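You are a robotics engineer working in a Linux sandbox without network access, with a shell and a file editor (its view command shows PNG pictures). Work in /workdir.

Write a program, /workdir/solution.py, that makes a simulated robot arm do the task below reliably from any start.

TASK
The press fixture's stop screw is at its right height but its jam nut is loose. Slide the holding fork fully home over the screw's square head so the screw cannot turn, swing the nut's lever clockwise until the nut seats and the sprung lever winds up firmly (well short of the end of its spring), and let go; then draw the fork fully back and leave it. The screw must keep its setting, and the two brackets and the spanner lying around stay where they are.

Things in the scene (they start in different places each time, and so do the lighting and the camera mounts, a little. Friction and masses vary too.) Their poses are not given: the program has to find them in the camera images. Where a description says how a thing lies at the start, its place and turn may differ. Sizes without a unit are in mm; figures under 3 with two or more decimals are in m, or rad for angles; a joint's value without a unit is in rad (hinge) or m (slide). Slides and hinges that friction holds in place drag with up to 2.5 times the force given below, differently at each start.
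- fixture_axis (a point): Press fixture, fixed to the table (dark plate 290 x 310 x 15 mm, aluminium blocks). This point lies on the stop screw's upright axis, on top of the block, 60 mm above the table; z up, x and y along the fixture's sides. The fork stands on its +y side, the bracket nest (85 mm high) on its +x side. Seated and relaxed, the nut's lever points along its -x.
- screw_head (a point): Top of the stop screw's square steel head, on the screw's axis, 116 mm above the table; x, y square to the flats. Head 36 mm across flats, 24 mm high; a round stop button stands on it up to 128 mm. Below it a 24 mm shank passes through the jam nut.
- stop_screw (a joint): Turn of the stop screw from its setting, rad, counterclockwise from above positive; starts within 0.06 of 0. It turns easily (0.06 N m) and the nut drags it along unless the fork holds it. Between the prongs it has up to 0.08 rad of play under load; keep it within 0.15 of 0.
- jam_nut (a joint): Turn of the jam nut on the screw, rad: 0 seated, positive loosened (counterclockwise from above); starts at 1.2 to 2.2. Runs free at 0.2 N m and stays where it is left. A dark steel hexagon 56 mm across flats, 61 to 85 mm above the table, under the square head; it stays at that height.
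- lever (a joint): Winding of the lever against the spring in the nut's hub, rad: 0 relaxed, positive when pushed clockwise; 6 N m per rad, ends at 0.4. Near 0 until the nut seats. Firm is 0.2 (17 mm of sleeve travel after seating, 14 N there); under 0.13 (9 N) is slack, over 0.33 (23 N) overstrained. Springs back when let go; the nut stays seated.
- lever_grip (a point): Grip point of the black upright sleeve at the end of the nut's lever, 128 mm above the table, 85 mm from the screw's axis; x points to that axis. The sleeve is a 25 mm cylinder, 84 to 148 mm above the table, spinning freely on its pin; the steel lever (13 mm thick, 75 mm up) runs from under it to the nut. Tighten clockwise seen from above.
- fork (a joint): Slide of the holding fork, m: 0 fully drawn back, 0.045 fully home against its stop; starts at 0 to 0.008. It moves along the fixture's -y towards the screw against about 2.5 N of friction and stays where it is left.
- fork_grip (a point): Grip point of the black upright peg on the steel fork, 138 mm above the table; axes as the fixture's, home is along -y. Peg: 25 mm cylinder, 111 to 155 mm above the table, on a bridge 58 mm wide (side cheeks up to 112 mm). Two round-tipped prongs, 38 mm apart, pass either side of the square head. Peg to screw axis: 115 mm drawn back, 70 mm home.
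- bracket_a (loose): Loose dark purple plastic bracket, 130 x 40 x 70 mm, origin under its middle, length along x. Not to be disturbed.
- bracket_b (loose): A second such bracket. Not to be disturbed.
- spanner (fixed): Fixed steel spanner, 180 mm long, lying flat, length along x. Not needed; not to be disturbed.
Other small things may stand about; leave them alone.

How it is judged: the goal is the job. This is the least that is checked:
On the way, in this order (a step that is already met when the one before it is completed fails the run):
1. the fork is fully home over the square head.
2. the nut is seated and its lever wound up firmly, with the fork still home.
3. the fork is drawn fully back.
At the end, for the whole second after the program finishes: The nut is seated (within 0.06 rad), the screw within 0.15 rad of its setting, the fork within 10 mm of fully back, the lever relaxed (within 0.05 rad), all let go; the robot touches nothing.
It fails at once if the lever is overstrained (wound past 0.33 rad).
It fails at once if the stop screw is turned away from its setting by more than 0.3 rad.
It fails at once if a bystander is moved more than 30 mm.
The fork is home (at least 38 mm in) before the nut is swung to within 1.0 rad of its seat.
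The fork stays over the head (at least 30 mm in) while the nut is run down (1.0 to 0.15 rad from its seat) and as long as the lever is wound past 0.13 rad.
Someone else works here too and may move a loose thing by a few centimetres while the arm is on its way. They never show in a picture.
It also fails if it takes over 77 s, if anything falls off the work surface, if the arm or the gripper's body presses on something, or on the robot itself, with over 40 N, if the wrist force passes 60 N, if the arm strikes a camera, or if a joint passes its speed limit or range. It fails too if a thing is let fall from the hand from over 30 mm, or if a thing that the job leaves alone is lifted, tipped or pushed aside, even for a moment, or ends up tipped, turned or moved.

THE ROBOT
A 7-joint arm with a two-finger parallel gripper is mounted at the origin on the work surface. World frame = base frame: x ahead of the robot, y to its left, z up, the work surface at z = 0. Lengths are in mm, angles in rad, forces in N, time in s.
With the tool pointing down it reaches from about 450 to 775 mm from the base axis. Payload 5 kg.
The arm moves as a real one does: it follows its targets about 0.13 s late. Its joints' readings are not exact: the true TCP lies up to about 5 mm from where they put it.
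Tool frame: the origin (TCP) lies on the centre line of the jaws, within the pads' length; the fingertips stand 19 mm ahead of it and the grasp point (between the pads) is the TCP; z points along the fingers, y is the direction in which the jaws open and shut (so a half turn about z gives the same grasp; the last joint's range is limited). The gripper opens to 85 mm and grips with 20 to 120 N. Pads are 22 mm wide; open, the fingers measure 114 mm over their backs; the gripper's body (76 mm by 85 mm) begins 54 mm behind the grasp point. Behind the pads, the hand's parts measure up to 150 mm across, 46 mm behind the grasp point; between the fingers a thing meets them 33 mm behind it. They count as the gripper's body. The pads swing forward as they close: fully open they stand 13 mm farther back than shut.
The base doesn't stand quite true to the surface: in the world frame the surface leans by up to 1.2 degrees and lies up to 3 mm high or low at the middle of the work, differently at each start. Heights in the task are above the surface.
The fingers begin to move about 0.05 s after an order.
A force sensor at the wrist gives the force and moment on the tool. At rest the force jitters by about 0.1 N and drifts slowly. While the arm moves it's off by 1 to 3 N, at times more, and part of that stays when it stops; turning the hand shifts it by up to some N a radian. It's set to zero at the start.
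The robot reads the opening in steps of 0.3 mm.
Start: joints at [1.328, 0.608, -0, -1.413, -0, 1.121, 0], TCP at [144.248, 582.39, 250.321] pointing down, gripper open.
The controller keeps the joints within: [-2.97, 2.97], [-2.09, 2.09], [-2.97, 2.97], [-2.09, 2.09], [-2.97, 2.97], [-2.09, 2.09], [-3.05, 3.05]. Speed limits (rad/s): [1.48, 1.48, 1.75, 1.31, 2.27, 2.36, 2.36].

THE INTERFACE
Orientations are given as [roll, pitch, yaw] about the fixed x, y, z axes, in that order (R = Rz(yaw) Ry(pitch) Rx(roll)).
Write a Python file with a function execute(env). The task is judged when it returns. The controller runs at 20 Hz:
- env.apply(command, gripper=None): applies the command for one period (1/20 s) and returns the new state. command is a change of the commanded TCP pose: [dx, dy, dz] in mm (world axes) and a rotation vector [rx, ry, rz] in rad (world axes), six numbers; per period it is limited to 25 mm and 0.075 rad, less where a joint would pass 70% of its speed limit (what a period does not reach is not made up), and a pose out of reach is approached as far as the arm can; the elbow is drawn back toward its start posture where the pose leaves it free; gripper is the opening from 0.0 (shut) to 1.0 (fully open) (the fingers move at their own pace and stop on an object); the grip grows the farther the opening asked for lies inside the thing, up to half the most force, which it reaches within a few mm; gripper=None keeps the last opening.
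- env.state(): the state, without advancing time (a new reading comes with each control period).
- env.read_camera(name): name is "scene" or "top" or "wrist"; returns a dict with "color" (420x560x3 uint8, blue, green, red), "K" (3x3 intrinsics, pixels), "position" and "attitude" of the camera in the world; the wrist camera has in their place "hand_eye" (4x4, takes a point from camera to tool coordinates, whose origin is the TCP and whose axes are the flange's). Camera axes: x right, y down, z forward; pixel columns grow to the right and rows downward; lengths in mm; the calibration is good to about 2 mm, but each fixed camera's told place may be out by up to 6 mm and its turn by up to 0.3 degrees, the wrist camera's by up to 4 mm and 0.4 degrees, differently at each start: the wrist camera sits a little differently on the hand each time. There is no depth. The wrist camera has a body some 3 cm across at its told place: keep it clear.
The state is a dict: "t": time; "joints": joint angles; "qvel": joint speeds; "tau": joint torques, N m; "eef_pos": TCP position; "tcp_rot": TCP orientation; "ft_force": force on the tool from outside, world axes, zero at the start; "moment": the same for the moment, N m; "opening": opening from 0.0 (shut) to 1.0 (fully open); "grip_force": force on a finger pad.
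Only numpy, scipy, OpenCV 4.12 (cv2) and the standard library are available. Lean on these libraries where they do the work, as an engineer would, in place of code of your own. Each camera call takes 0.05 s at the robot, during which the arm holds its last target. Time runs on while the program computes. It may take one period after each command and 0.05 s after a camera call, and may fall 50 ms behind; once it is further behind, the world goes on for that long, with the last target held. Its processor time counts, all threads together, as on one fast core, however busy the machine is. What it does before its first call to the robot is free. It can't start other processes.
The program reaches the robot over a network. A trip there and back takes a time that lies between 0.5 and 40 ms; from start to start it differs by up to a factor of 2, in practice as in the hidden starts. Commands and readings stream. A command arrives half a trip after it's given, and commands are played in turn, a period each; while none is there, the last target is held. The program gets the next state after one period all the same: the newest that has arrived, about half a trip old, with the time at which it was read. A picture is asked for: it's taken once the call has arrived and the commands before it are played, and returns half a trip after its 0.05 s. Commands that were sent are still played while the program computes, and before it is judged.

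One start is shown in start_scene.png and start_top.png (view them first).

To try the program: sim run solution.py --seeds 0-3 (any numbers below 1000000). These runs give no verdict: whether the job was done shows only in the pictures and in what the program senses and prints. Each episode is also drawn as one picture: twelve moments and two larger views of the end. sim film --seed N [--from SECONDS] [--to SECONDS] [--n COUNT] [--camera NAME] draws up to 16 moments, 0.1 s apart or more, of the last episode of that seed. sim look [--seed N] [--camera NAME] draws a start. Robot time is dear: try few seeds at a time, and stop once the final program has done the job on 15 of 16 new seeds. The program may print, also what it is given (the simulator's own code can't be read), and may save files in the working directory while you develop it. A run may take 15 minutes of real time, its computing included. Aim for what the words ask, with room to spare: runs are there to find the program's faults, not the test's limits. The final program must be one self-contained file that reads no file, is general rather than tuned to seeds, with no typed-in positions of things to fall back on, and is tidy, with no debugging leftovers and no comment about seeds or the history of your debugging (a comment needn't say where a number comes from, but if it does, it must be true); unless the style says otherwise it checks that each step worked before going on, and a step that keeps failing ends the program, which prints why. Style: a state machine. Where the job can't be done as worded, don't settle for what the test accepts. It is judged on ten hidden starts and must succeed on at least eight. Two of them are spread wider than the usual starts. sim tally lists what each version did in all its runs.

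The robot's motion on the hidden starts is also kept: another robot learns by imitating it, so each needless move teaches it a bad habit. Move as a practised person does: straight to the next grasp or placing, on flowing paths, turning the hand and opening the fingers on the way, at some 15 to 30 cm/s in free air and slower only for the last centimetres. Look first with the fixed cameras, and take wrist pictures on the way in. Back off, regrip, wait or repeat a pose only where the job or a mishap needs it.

View /workdir/start_scene.png

View /workdir/start_top.png

```bash
cd /workdir; ls -la; sim --help; sim run --help; sim look --help; sim film --help; nproc; python3 -c "import scipy, cv2, numpy; print(scipy.__version__, cv2.__version__, numpy.__version__)"
```

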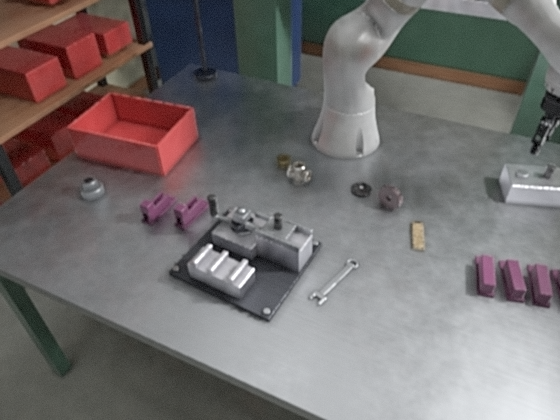

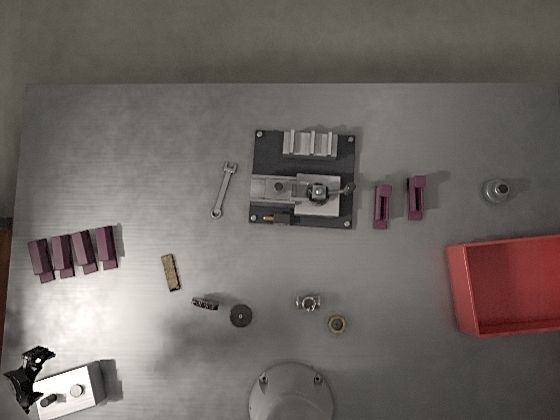

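```text
total 632
drwxr-xr-x  3 agent agent   4096 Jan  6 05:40 .
drwxr-xr-x 23 root  root    4096 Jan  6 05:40 ..
drwxr-xr-x  2 agent agent   4096 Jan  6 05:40 pics
-rw-r--r--  1 agent agent 330803 Jan  1  1970 start_scene.png
-rw-r--r--  1 agent agent 299015 Jan  1  1970 start_top.png
usage: sim [-h] {run,look,film,tally} ...

positional arguments:
  {run,look,film,tally}

options:
  -h, --help            show this help message and exit
usage: sim run [-h] [--seeds SEEDS] [--film] program

positional arguments:
  program

options:
  -h, --help     show this help message and exit
  --seeds SEEDS
  --film
usage: sim look [-h] [--seed SEED] [--camera CAMERA]

options:
  -h, --help       show this help message and exit
  --seed SEED
  --camera CAMERA
usage: sim film [-h] [--seed SEED] [--from START] [--to STOP] [--n N]
                [--camera CAMERA]

options:
  -h, --help       show this help message and exit
  --seed SEED
  --from START
  --to STOP
  --n N
  --camera CAMERA
4
1.16.1 4.12.0 2.3.5
```

```bash
cd /workdir; for s in 0 1 2 3 4 5; do sim look --seed $s --camera top; done; sim look --seed 0 --camera wrist; sim look --seed 0; ls pics; sim tally
```

```text
picture: /workdir/pics/look_1.png
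picture: /workdir/pics/look_2.png
picture: /workdir/pics/look_3.png
picture: /workdir/pics/look_4.png
picture: /workdir/pics/look_5.png
picture: /workdir/pics/look_6.png
picture: /workdir/pics/look_7.png
picture: /workdir/pics/look_8.png
look_1.png
look_2.png
look_3.png
look_4.png
look_5.png
look_6.png
look_7.png
look_8.png
no runs yet
```

```bash
cd /workdir; python3 -c "
import cv2,numpy as np
im=[cv2.imread(f'pics/look_{i}.png') for i in range(1,9)]
print([i.shape for i in im])
cv2.imwrite('m.png',np.vstack([np.hstack(im[0:3]),np.hstack(im[3:6])]))
"
```

View /workdir/m.png

View /workdir/pics/look_7.png

```text
[(420, 560, 3), (420, 560, 3), (420, 560, 3), (420, 560, 3), (420, 560, 3), (420, 560, 3), (420, 560, 3), (420, 560, 3)]
```

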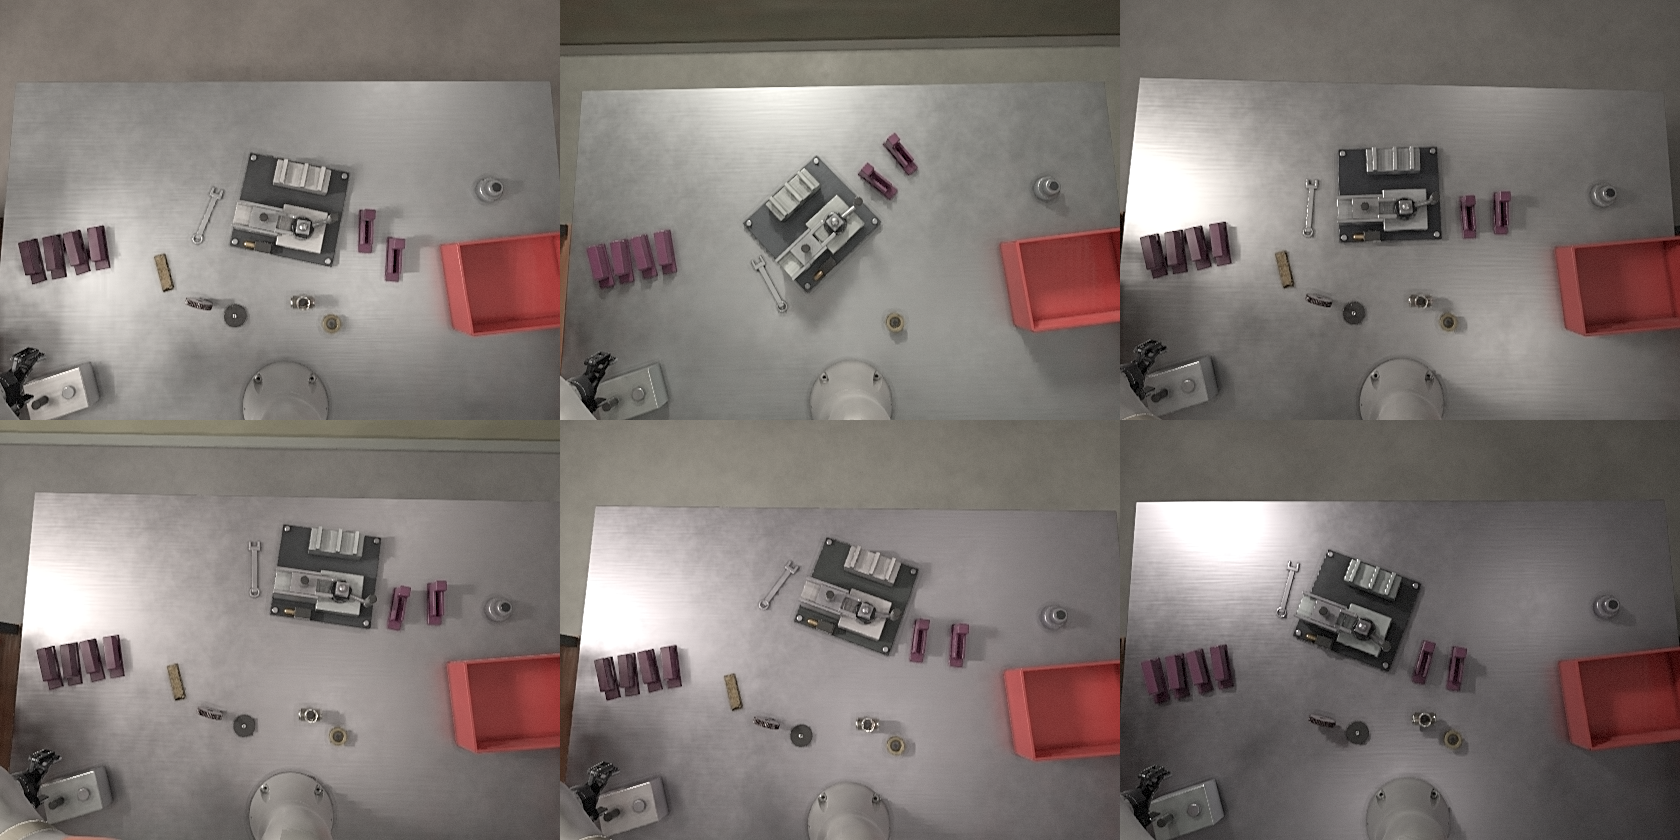

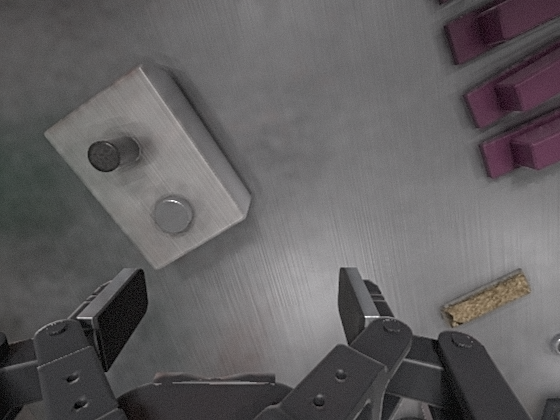

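```bash
cd /workdir; mkdir -p data; cat > grab.py <<'E'
import pickle, os, numpy as np
def execute(env):
    d={n:env.read_camera(n) for n in ("top","scene","wrist")}
    d['state']=env.state()
    k=int(abs(d['top']['position'][0])*1e4)
    pickle.dump(d,open(f'data/g_{k}.pkl','wb'))
    print(k)
    for n in ("top","scene","wrist"):
        print(n,{a:np.round(b,3).tolist() for a,b in d[n].items() if a!='color'})
    print(d['state'])
E
sim run grab.py --seeds 0-1; ls data pics
```

```text
seed 0: ran (1.46 s)
  peaks (forces smoothed over 0.04 s; joint_speed as a share of its limit): {'wrist_N': 0.05, 'joint_speed': 0.0}
  printed:
    4150468
    top {'K': [[409.738, 0.0, 279.432], [0.0, 409.738, 204.968], [0.0, 0.0, 1.0]], 'position': [415.047, 4.661, 1238.373], 'attitude': [-3.008, 0.009, -1.578]}
    scene {'K': [[483.203, 0.0, 278.426], [0.0, 483.203, 212.945], [0.0, 0.0, 1.0]], 'position': [1380.342, 445.539, 1009.686], 'attitude': [-2.347, -0.018, 2.052]}
    wrist {'K': [[325.398, 0.0, 282.005], [0.0, 325.398, 204.853], [0.0, 0.0, 1.0]], 'hand_eye': [[-0.001, -0.956, -0.292, 74.212], [1.0, -0.001, -0.0, 20.386], [-0.0, -0.292, 0.956, -121.975], [0.0, 0.0, 0.0, 1.0]]}
    {'t': 0.1583, 'joints': array([ 1.32800280e+00,  6.07801215e-01, -5.02301999e-06, -1.41319488e+00,
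           -5.29055085e-07,  1.12060975e+00, -3.05517185e-06]), 'qvel': array([-0.0005382 , -0.00034184, -0.00104093,  0.00087132,  0.00277172,
            0.00242637,  0.00260562]), 'tau': array([-1.94590193e-01, -5.86484949e+01, -6.54912139e-01,  2.36725022e+01,
           -6.40557807e-01,  3.37104993e-02, -1.95388100e-03]), 'eef_pos': array([144.24884889, 582.3889602 , 250.32220964]), 'tcp_rot': array([3.14158931e+00, 1.31955678e-05, 1.32800196e+00]), 'ft_force': array([-0.09789464,  0.07270651, -0.11808574]), 'moment': array([-0.00611626,  0.00389874, -0.00503039]), 'grip_force': 0.0, 'opening': 1.001592505854801}
seed 1: ran (1.45 s)
  peaks (forces smoothed over 0.04 s; joint_speed as a share of its limit): {'wrist_N': 0.02, 'joint_speed': 0.0}
  printed:
    4179563
    top {'K': [[409.738, 0.0, 279.432], [0.0, 409.738, 204.968], [0.0, 0.0, 1.0]], 'position': [417.956, 30.399, 1259.26], 'attitude': [-3.015, 0.002, -1.591]}
    scene {'K': [[483.203, 0.0, 278.426], [0.0, 483.203, 212.945], [0.0, 0.0, 1.0]], 'position': [1398.619, 436.388, 949.844], 'attitude': [-2.317, -0.013, 2.022]}
    wrist {'K': [[325.398, 0.0, 282.005], [0.0, 325.398, 204.853], [0.0, 0.0, 1.0]], 'hand_eye': [[-0.001, -0.956, -0.292, 74.212], [1.0, -0.001, -0.0, 20.379], [-0.0, -0.292, 0.956, -121.97], [0.0, 0.0, 0.0, 1.0]]}
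    {'t': 0.15, 'joints': array([ 1.32800337e+00,  6.07800945e-01,  2.39652154e-06, -1.41320063e+00,
           -3.78404507e-06,  1.12059943e+00, -4.97702253e-06]), 'qvel': array([ 8.52761874e-05, -3.38434562e-03,  5.97666502e-04, -9.33576635e-04,
           -1.47365440e-04,  1.95037300e-03, -9.09244526e-05]), 'tau': array([-9.45980754e-01, -5.80760206e+01, -9.87463197e-01,  2.38961398e+01,
           -6.94316444e-01,  2.48002130e-03,  4.62425662e-03]), 'eef_pos': array([144.24538968, 582.39013891, 250.3203012 ]), 'tcp_rot': array([3.14159062e+00, 8.34694389e-06, 1.32801197e+00]), 'ft_force': array([ 0.06005419, -0.01076094, -0.0113011 ]), 'moment': array([-0.01229456,  0.00815093, -0.00718939]), 'grip_force': 0.0, 'opening': 1.001592505854801}
2 run
data:
g_4150468.pkl
g_4179563.pkl

pics:
look_1.png
look_2.png
look_3.png
look_4.png
look_5.png
look_6.png
look_7.png
look_8.png
```

```bash
cd /workdir; cat > util.py <<'E'
import pickle, numpy as np, cv2
from scipy.spatial.transform import Rotation as Rot
def cam(c,state=None):
    if 'hand_eye' in c:
        Rt=Rot.from_euler('xyz',state['tcp_rot']).as_matrix(); H=np.array(c['hand_eye'])
        return np.array(c['K']),Rt@H[:3,:3],Rt@H[:3,3]+state['eef_pos']
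    return np.array(c['K']),Rot.from_euler('xyz',c['attitude']).as_matrix(),np.array(c['position'])
def proj(C,P):
    K,R,t=C; q=(P-t)@R@K.T; return q[...,:2]/q[...,2:]
def back(C,uv,z):
    K,R,t=C; d=R@np.linalg.solve(K,[*uv,1]); return t+d*(z-t[2])/d[2]
E
python3 -c "
from util import *
o=[]
for f in ['4150468','4179563']:
    d=pickle.load(open(f'data/g_{f}.pkl','rb'))
    C=cam(d['top'])
    uv=(302,226) if f=='4150468' else (275,223)
    p=back(C,uv,128); print(p)
    for q in ([(253,157),(345,173),(234,241),(328,260)] if f=='4150468' else [(256,160),(316,221),(188,222),(247,288)]): print(back(C,q,17))
    r=[]
    for n in ('top','scene'):
        u,v=proj(cam(d[n]),p+[30,20,-70]).astype(int)
        r.append(cv2.resize(d[n]['color'][v-80:v+80,u-90:u+90],None,fx=4.5,fy=4.5,interpolation=cv2.INTER_CUBIC))
    o.append(np.hstack(r))
cv2.imwrite('m.png',np.vstack(o))
"
```

View /workdir/m.png

```text
[506.18372941 -47.08074304 128.        ]
[727.90552927  94.39966769  17.        ]
[ 675.41902837 -185.06054583   17.        ]
[472.20618141 150.64753326  17.        ]
[ 414.13118086 -127.47412754   17.        ]
[511.7072335   43.20703764 128.        ]
[717.82981624  99.69386231  17.        ]
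[524.48046252 -80.28944246  17.        ]
[529.30493954 308.98078426  17.        ]
[328.45540379 131.51523071  17.        ]
```

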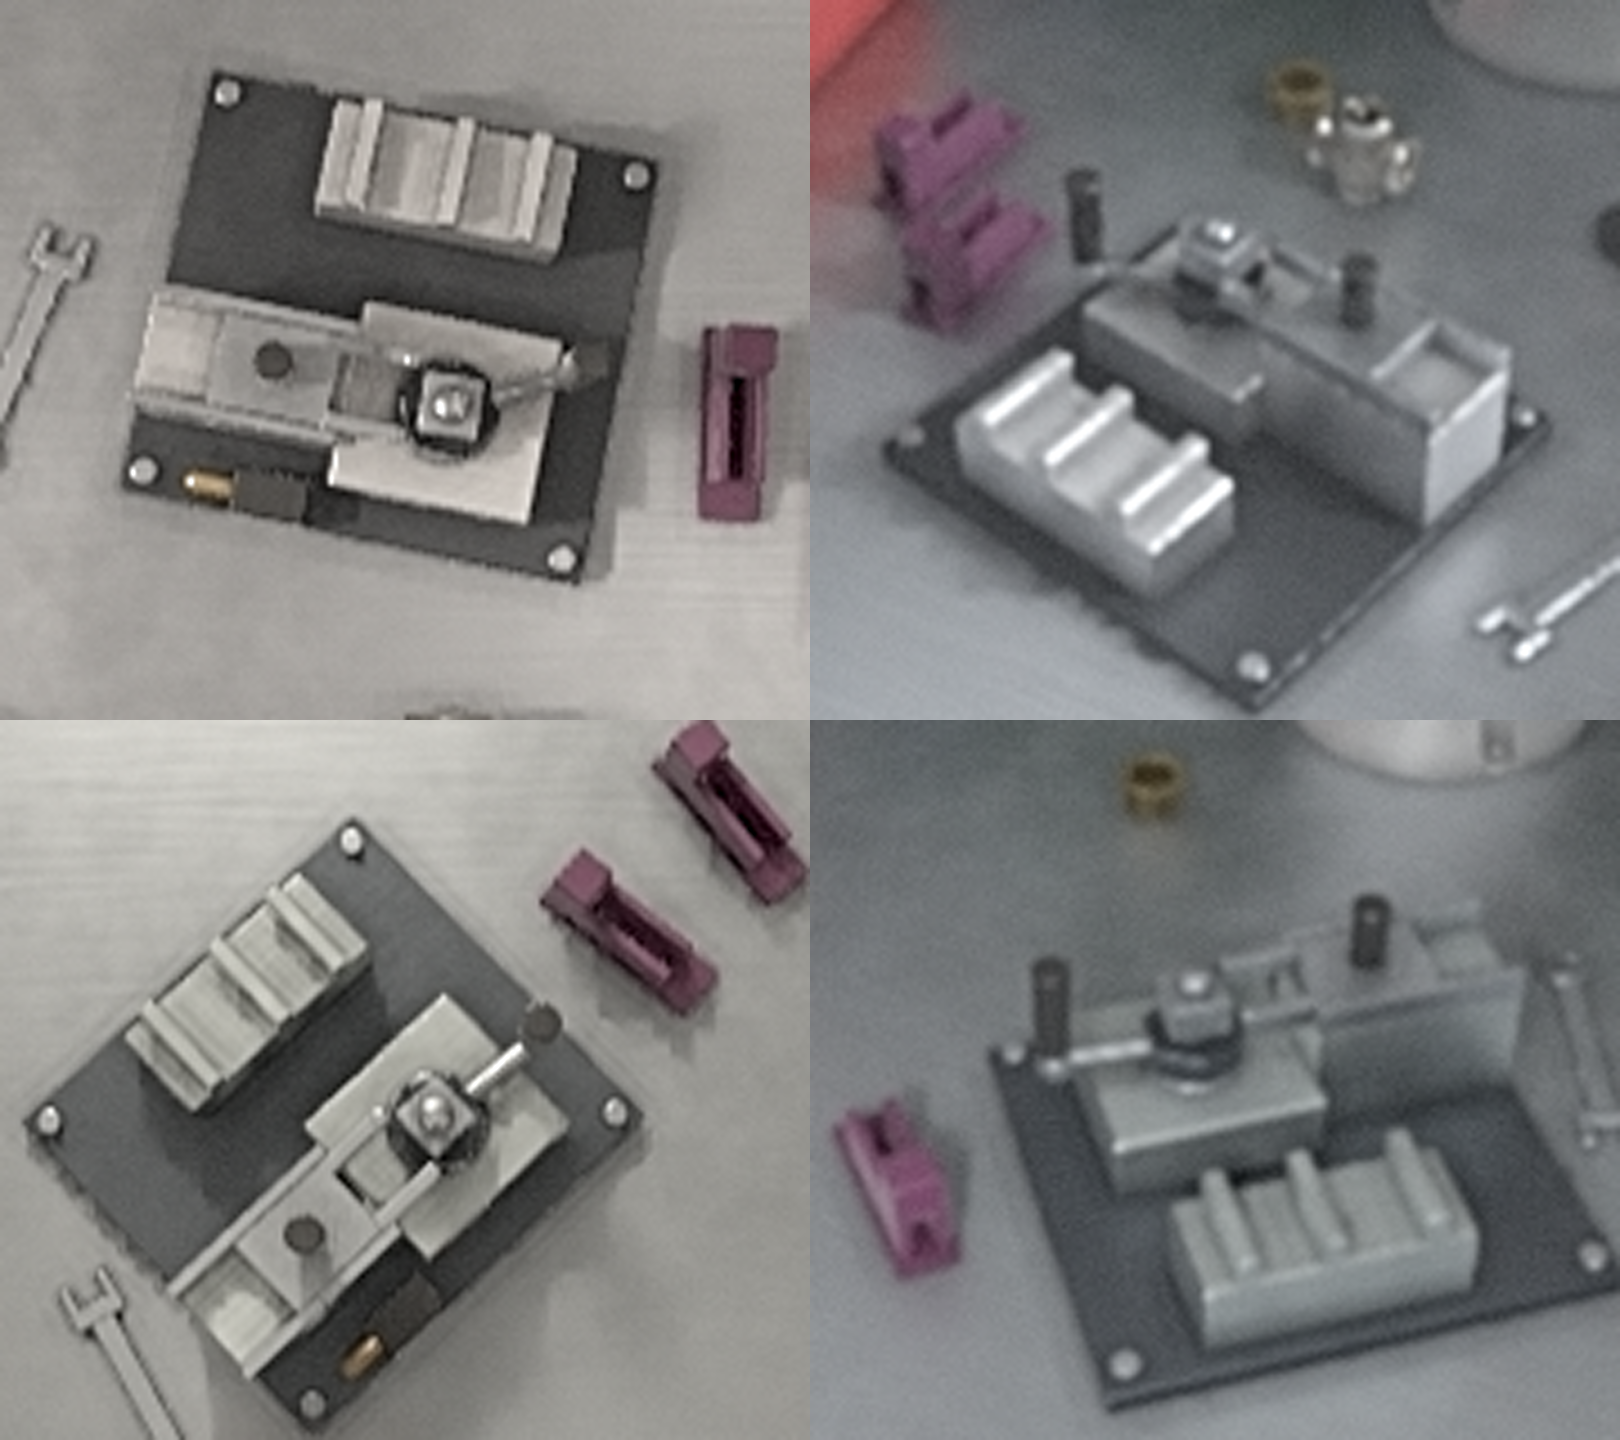

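```bash
cd /workdir; cat > survey.py <<'E'
import pickle, numpy as np
from scipy.spatial.transform import Rotation as Rot
def execute(env):
    s=env.state(); p=s['eef_pos'].copy(); yaw=s['tcp_rot'][2]
    A=np.array([506,-47,0.]); Y=-0.2; R=Rot.from_euler('z',Y).as_matrix()
    out=[]; log=[]
    for q in [(90,130,360),(90,-20,360),(0,-85,220),(0,20,240),(0,115,220)]:
        g=A+R@q; n=int(max(np.linalg.norm(g-p)/10,14))
        u=np.linspace(0,1,n+1); u=np.diff(u*u*(3-2*u))
        c=p.copy()
        for w in u:
            s=env.apply([*((g-p)*w),0,0,(Y-yaw)*w],0.7); c=c+(g-p)*w; log.append((c,s))
        p=g; yaw=Y
        for i in range(7): s=env.apply([0]*6); log.append((c,s))
        t0=s['t']; im=env.read_camera('wrist'); s=env.state(); out.append((im,s)); print(t0,s['t'],s['eef_pos']-g,s['tcp_rot'],s['ft_force'])
    pickle.dump((out,log),open('data/survey0.pkl','wb'))
E
sim run survey.py --seeds 0; python3 -c "
from util import *
o,l=pickle.load(open('data/survey0.pkl','rb'))
im=[cv2.resize(c['color'],None,fx=1.5,fy=1.5,interpolation=cv2.INTER_CUBIC) for c,s in o]
cv2.imwrite('m.png',np.vstack([np.hstack(im[0:2]),np.hstack([im[2],im[4]])]))
"
```

View /workdir/m.png

```text
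seed 0: ran (9.86 s)
  peaks (forces smoothed over 0.04 s; joint_speed as a share of its limit): {'wrist_N': 2.26, 'joint_speed': 0.63}
  printed:
    3.9 3.95 [-0.00387676 -0.01237415 -0.01158387] [ 3.14157556e+00  1.92329934e-05 -1.99983421e-01] [ 0.72818637 -1.24499882 -0.5132634 ]
    5.05 5.1 [ 0.00718544  0.02345712 -0.00201938] [ 3.14159096e+00  1.30855847e-05 -2.00007941e-01] [ 0.6473515  -1.18177193 -0.4683167 ]
    6.3 6.3583 [ 0.01406229 -0.00469889  0.02066428] [-3.14159245e+00  2.01487127e-05 -2.00004680e-01] [ 1.11768634 -1.17024647 -0.44261481]
    7.4083 7.4583 [-0.00042076 -0.02175843 -0.00844571] [-3.14157929e+00 -1.65768888e-06 -1.99950589e-01] [ 0.94833919 -1.43484836 -0.38495946]
    8.5083 8.5583 [-0.00435904 -0.04226426 -0.00096828] [ 3.14158911e+00  1.00917805e-05 -1.99992170e-01] [ 0.81678912 -1.2682807   0.13969347]
seed 0 drawn, picture: /workdir/pics/film_3_0.png
1 run
```

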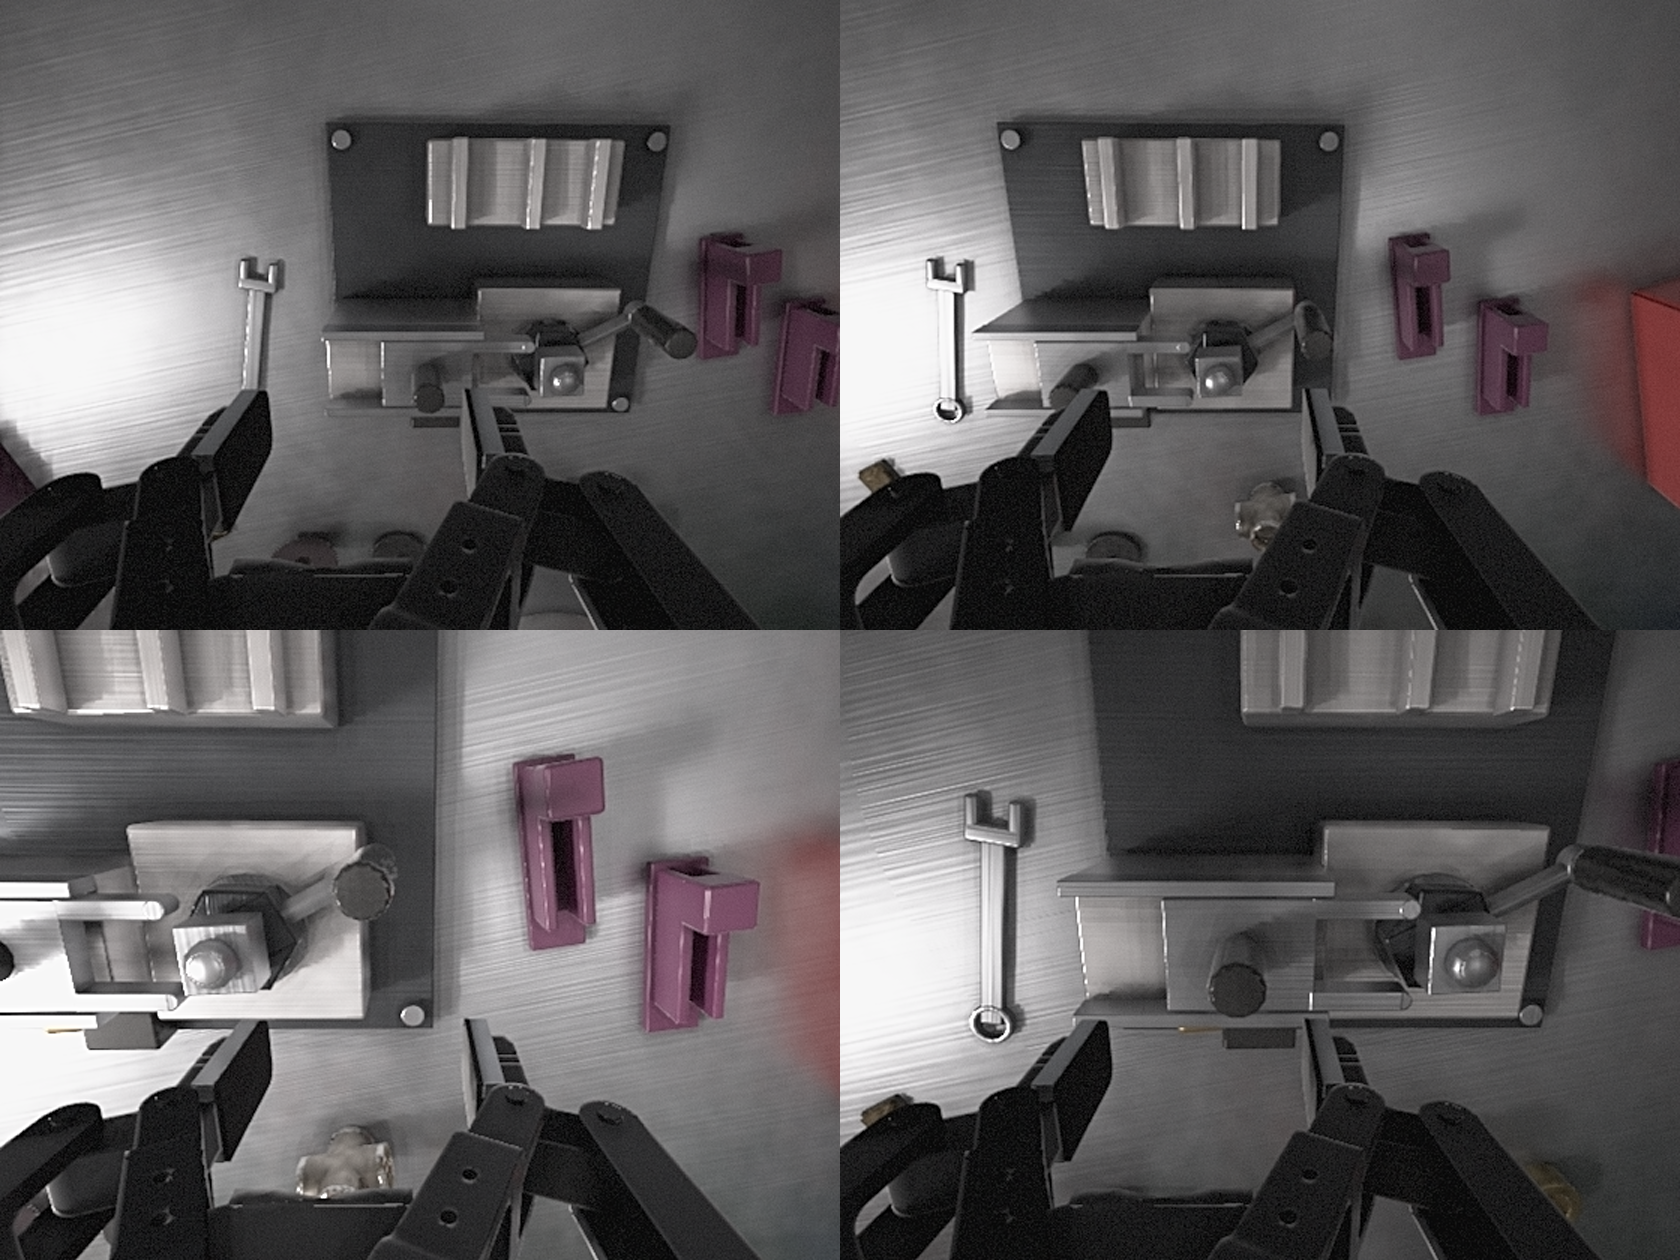

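```bash
cd /workdir; cat > tri.py <<'E'
from util import *
from scipy.optimize import least_squares
o,l=pickle.load(open('data/survey0.pkl','rb'))
C=[cam(c,s) for c,s in o]
off={0:(0,0),1:(840,0),2:(0,630),4:(840,630)}
pts={'b++':{0:(341,139),1:(1010,139)},'b+-':{0:(658,141),1:(1329,141)},'b--':{0:(620,404),2:(413,1016),4:(1530,1015)},
'k++':{0:(477,289),1:(1150,289),2:(128,825),4:(1323,824)},'k+-':{0:(620,290),1:(1293,290),2:(360,826),4:(1549,827)},'k--':{0:(609,408),1:(1292,409),2:(364,1017),4:(1519,1017)},
'c++':{0:(322,332),1:(973,332),4:(1058,882)},'c+-':{0:(483,332),1:(1139,333),4:(1334,882),2:(68,883)},
'peg':{0:(428,398),4:(1238,990),1:(1063,395)},'slv':{0:(680,344),1:(1316,345),2:(361,891)},
'h++':{2:(173,929),4:(1430,927),0:(541,362)},'h+-':{2:(257,930),4:(1504,929),0:(585,363)},'h--':{2:(270,991),4:(1504,992),0:(582,396)},'h-+':{2:(186,990),4:(1428,992),0:(540,396)},
'p++':{0:(326,122),1:(997,122)},'p+-':{0:(671,125),1:(1344,125)},'p--':{0:(630,412),2:(432,1027),4:(1541,1027)},
'n++':{0:(428,140),1:(1082,140)},'n+-':{0:(624,141),1:(1280,141)},'n--':{0:(616,224),1:(1278,224),2:(324,712)},'n-+':{0:(428,223),1:(1090,223),4:(1241,712)}}
X={}
for k,v in pts.items():
    f=lambda P:np.concatenate([proj(C[i],P)-((np.array(q)-off[i]+.5)/1.5-.5) for i,q in v.items()])
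    r=least_squares(f,[500,0,50]); X[k]=(r.x,np.abs(r.fun).max())
A=np.mean([X[k][0] for k in X if k[0]=='h'],0); print(A); A[2]-=116
d=X['b++'][0]-X['b+-'][0]; Y=np.arctan2(-d[0],d[1]); print(Y); R=Rot.from_euler('z',Y).as_matrix()
for k in X: print(k,np.round((X[k][0]-A)@R,1),round(X[k][1],1))
t=np.array([s['t'] for c,s in l]); 
for c,s in l[20:36]+l[64:80]: print(s['t'],np.round(c-s['eef_pos'],1),np.round(c,1),np.round(s['ft_force'],1),round(s['opening'],2))
E
python3 tri.py; sim run grab.py --seeds 2-13 | grep -A0 -E "^seed|^    [0-9]+$" | paste - -
```

```text
[497.50218492 -51.16235352 114.74197572]
-0.20586967531272332
b++ [187.  188.6  30.7] 0.0
b+- [187.  -91.9  25.8] 0.0
b-- [-74.7 -92.5  22.4] 0.5
k++ [61.5 67.1 62.2] 1.1
k+- [ 60.6 -62.3  58.4] 1.3
k-- [-56.9 -62.4  62.3] 1.1
c++ [ 39.  196.  118.6] 0.1
c+- [ 39.   67.2 116.5] 2.0
peg [  4.2 111.  161.9] 1.8
slv [ 41.7 -73.7 147. ] 0.9
h++ [ 17.2  20.5 118.5] 2.4
h+- [ 15.  -17.7 113.2] 2.9
h-- [-17.3 -21.3 113.5] 2.9
h-+ [-14.9  18.5 118.8] 1.0
p++ [201.6 202.8  21. ] 0.0
p+- [ 201.  -106.    16.2] 0.0
p-- [ -87.3 -106.5   15.7] 0.2
n++ [185.3 112.6  67.4] 0.0
n+- [185.6 -47.2  63.1] 0.0
n-- [119.5 -47.2  67.6] 0.6
n-+ [118.9 112.4  68.1] 0.3
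1.05 [ 18.7 -20.9   4.3] [244.5 472.9 273.4] [-0.1  0.4 -0.2] 0.7
1.1 [ 19.3 -21.5   4.5] [253.  463.6 275.4] [ 0.   0.3 -0.6] 0.7
1.15 [ 19.8 -22.1   4.6] [261.7 454.1 277.4] [ 0.5  0.2 -0.3] 0.7
1.2 [ 20.3 -22.7   4.7] [270.6 444.3 279.4] [ 0.9  1.1 -0.7] 0.7
1.25 [ 20.8 -23.2   4.8] [279.7 434.4 281.5] [-0.2  0.1  0. ] 0.7
1.3 [ 21.2 -23.7   4.9] [288.9 424.3 283.7] [-1.1  0.1 -0.4] 0.7
1.35 [ 21.6 -24.2   5. ] [298.3 414.  285.8] [-0.3  0.8 -1.5] 0.7
1.4 [ 22.  -24.6   5.1] [307.9 403.6 288. ] [ 0.2  1.6 -0.7] 0.7
1.45 [ 22.3 -25.    5.2] [317.5 393.1 290.3] [ 0.1 -1.  -0.5] 0.7
1.5 [ 22.6 -25.3   5.3] [327.3 382.4 292.5] [ 0.5  1.2 -0.3] 0.7
1.55 [ 22.8 -25.6   5.3] [337.1 371.6 294.8] [ 0.2  0.8 -0.1] 0.7
1.6 [ 23.  -25.9   5.3] [347.1 360.8 297.1] [ 0.5  1.1 -0. ] 0.7
1.65 [ 23.2 -26.    5.4] [357.1 349.9 299.4] [0.8 0.8 0.3] 0.7
1.7 [ 23.3 -26.2   5.4] [367.1 338.9 301.7] [ 0.3 -0.2 -0.3] 0.7
1.75 [ 23.4 -26.3   5.5] [377.1 328.  304. ] [ 0.3  0.7 -0.7] 0.7
1.8 [ 23.5 -26.4   5.5] [387.2 317.  306.3] [-0.1  0.  -0.5] 0.7
3.25 [  9.1 -10.1   2. ] [610.4  73.  357.8] [ 1.3 -1.8  0.4] 0.7
3.3 [ 8.  -8.9  1.8] [613.3  69.9 358.4] [ 1.1 -1.8 -0.7] 0.7
3.35 [ 6.9 -7.6  1.6] [615.7  67.3 359. ] [ 0.9 -2.5  0.1] 0.7
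3.4 [ 5.8 -6.4  1.4] [617.6  65.2 359.4] [ 0.6 -1.8  0.3] 0.7
3.45 [ 4.6 -5.   1.1] [618.9  63.7 359.7] [ 0.8 -1.6  0.6] 0.7
3.5 [ 3.4 -3.7  0.8] [619.8  62.8 359.9] [ 1.4 -1.2 -0.4] 0.7
3.55 [ 2.1 -2.3  0.5] [620.   62.5 360. ] [ 1.2 -1.8 -0.5] 0.7
3.6 [ 1.1 -1.2  0.3] [620.   62.5 360. ] [ 0.8 -1.6 -0.7] 0.7
3.65 [ 0.5 -0.5  0.2] [620.   62.5 360. ] [ 0.9 -1.6 -0.6] 0.7
3.7 [ 0.2 -0.2  0.1] [620.   62.5 360. ] [ 0.8 -1.4 -0.4] 0.7
3.75 [ 0.1 -0.1  0.1] [620.   62.5 360. ] [ 0.8 -1.2 -0.8] 0.7
3.8 [ 0. -0.  0.] [620.   62.5 360. ] [ 0.8 -1.3 -0.5] 0.7
3.85 [ 0. -0.  0.] [620.   62.5 360. ] [ 0.7 -1.3 -0.4] 0.7
3.9 [0. 0. 0.] [620.   62.5 360. ] [ 0.8 -1.5 -0.6] 0.7
4.0 [-0.4 -1.8  0. ] [619.7  60.7 360. ] [ 0.6 -0.6 -0.5] 0.7
4.05 [-1.3 -6.5  0. ] [618.6  55.4 360. ] [ 1.   0.4 -0.5] 0.7
seed 2: ran (1.46 s)	--
    4041032	--
seed 3: ran (1.46 s)	--
    3965520	--
seed 4: ran (1.45 s)	--
    4130132	--
seed 5: ran (1.46 s)	--
    4075276	--
seed 6: ran (1.46 s)	--
    4520863	--
seed 7: ran (1.46 s)	--
    3822843	--
seed 8: ran (1.46 s)	--
    4377881	--
seed 9: ran (1.46 s)	--
    4244518	--
seed 10: ran (1.46 s)	--
    4511737	--
seed 11: ran (1.46 s)	--
    3942424	--
seed 12: ran (1.46 s)	--
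    4002772	--
seed 13: ran (1.46 s)	--
    4460989
```

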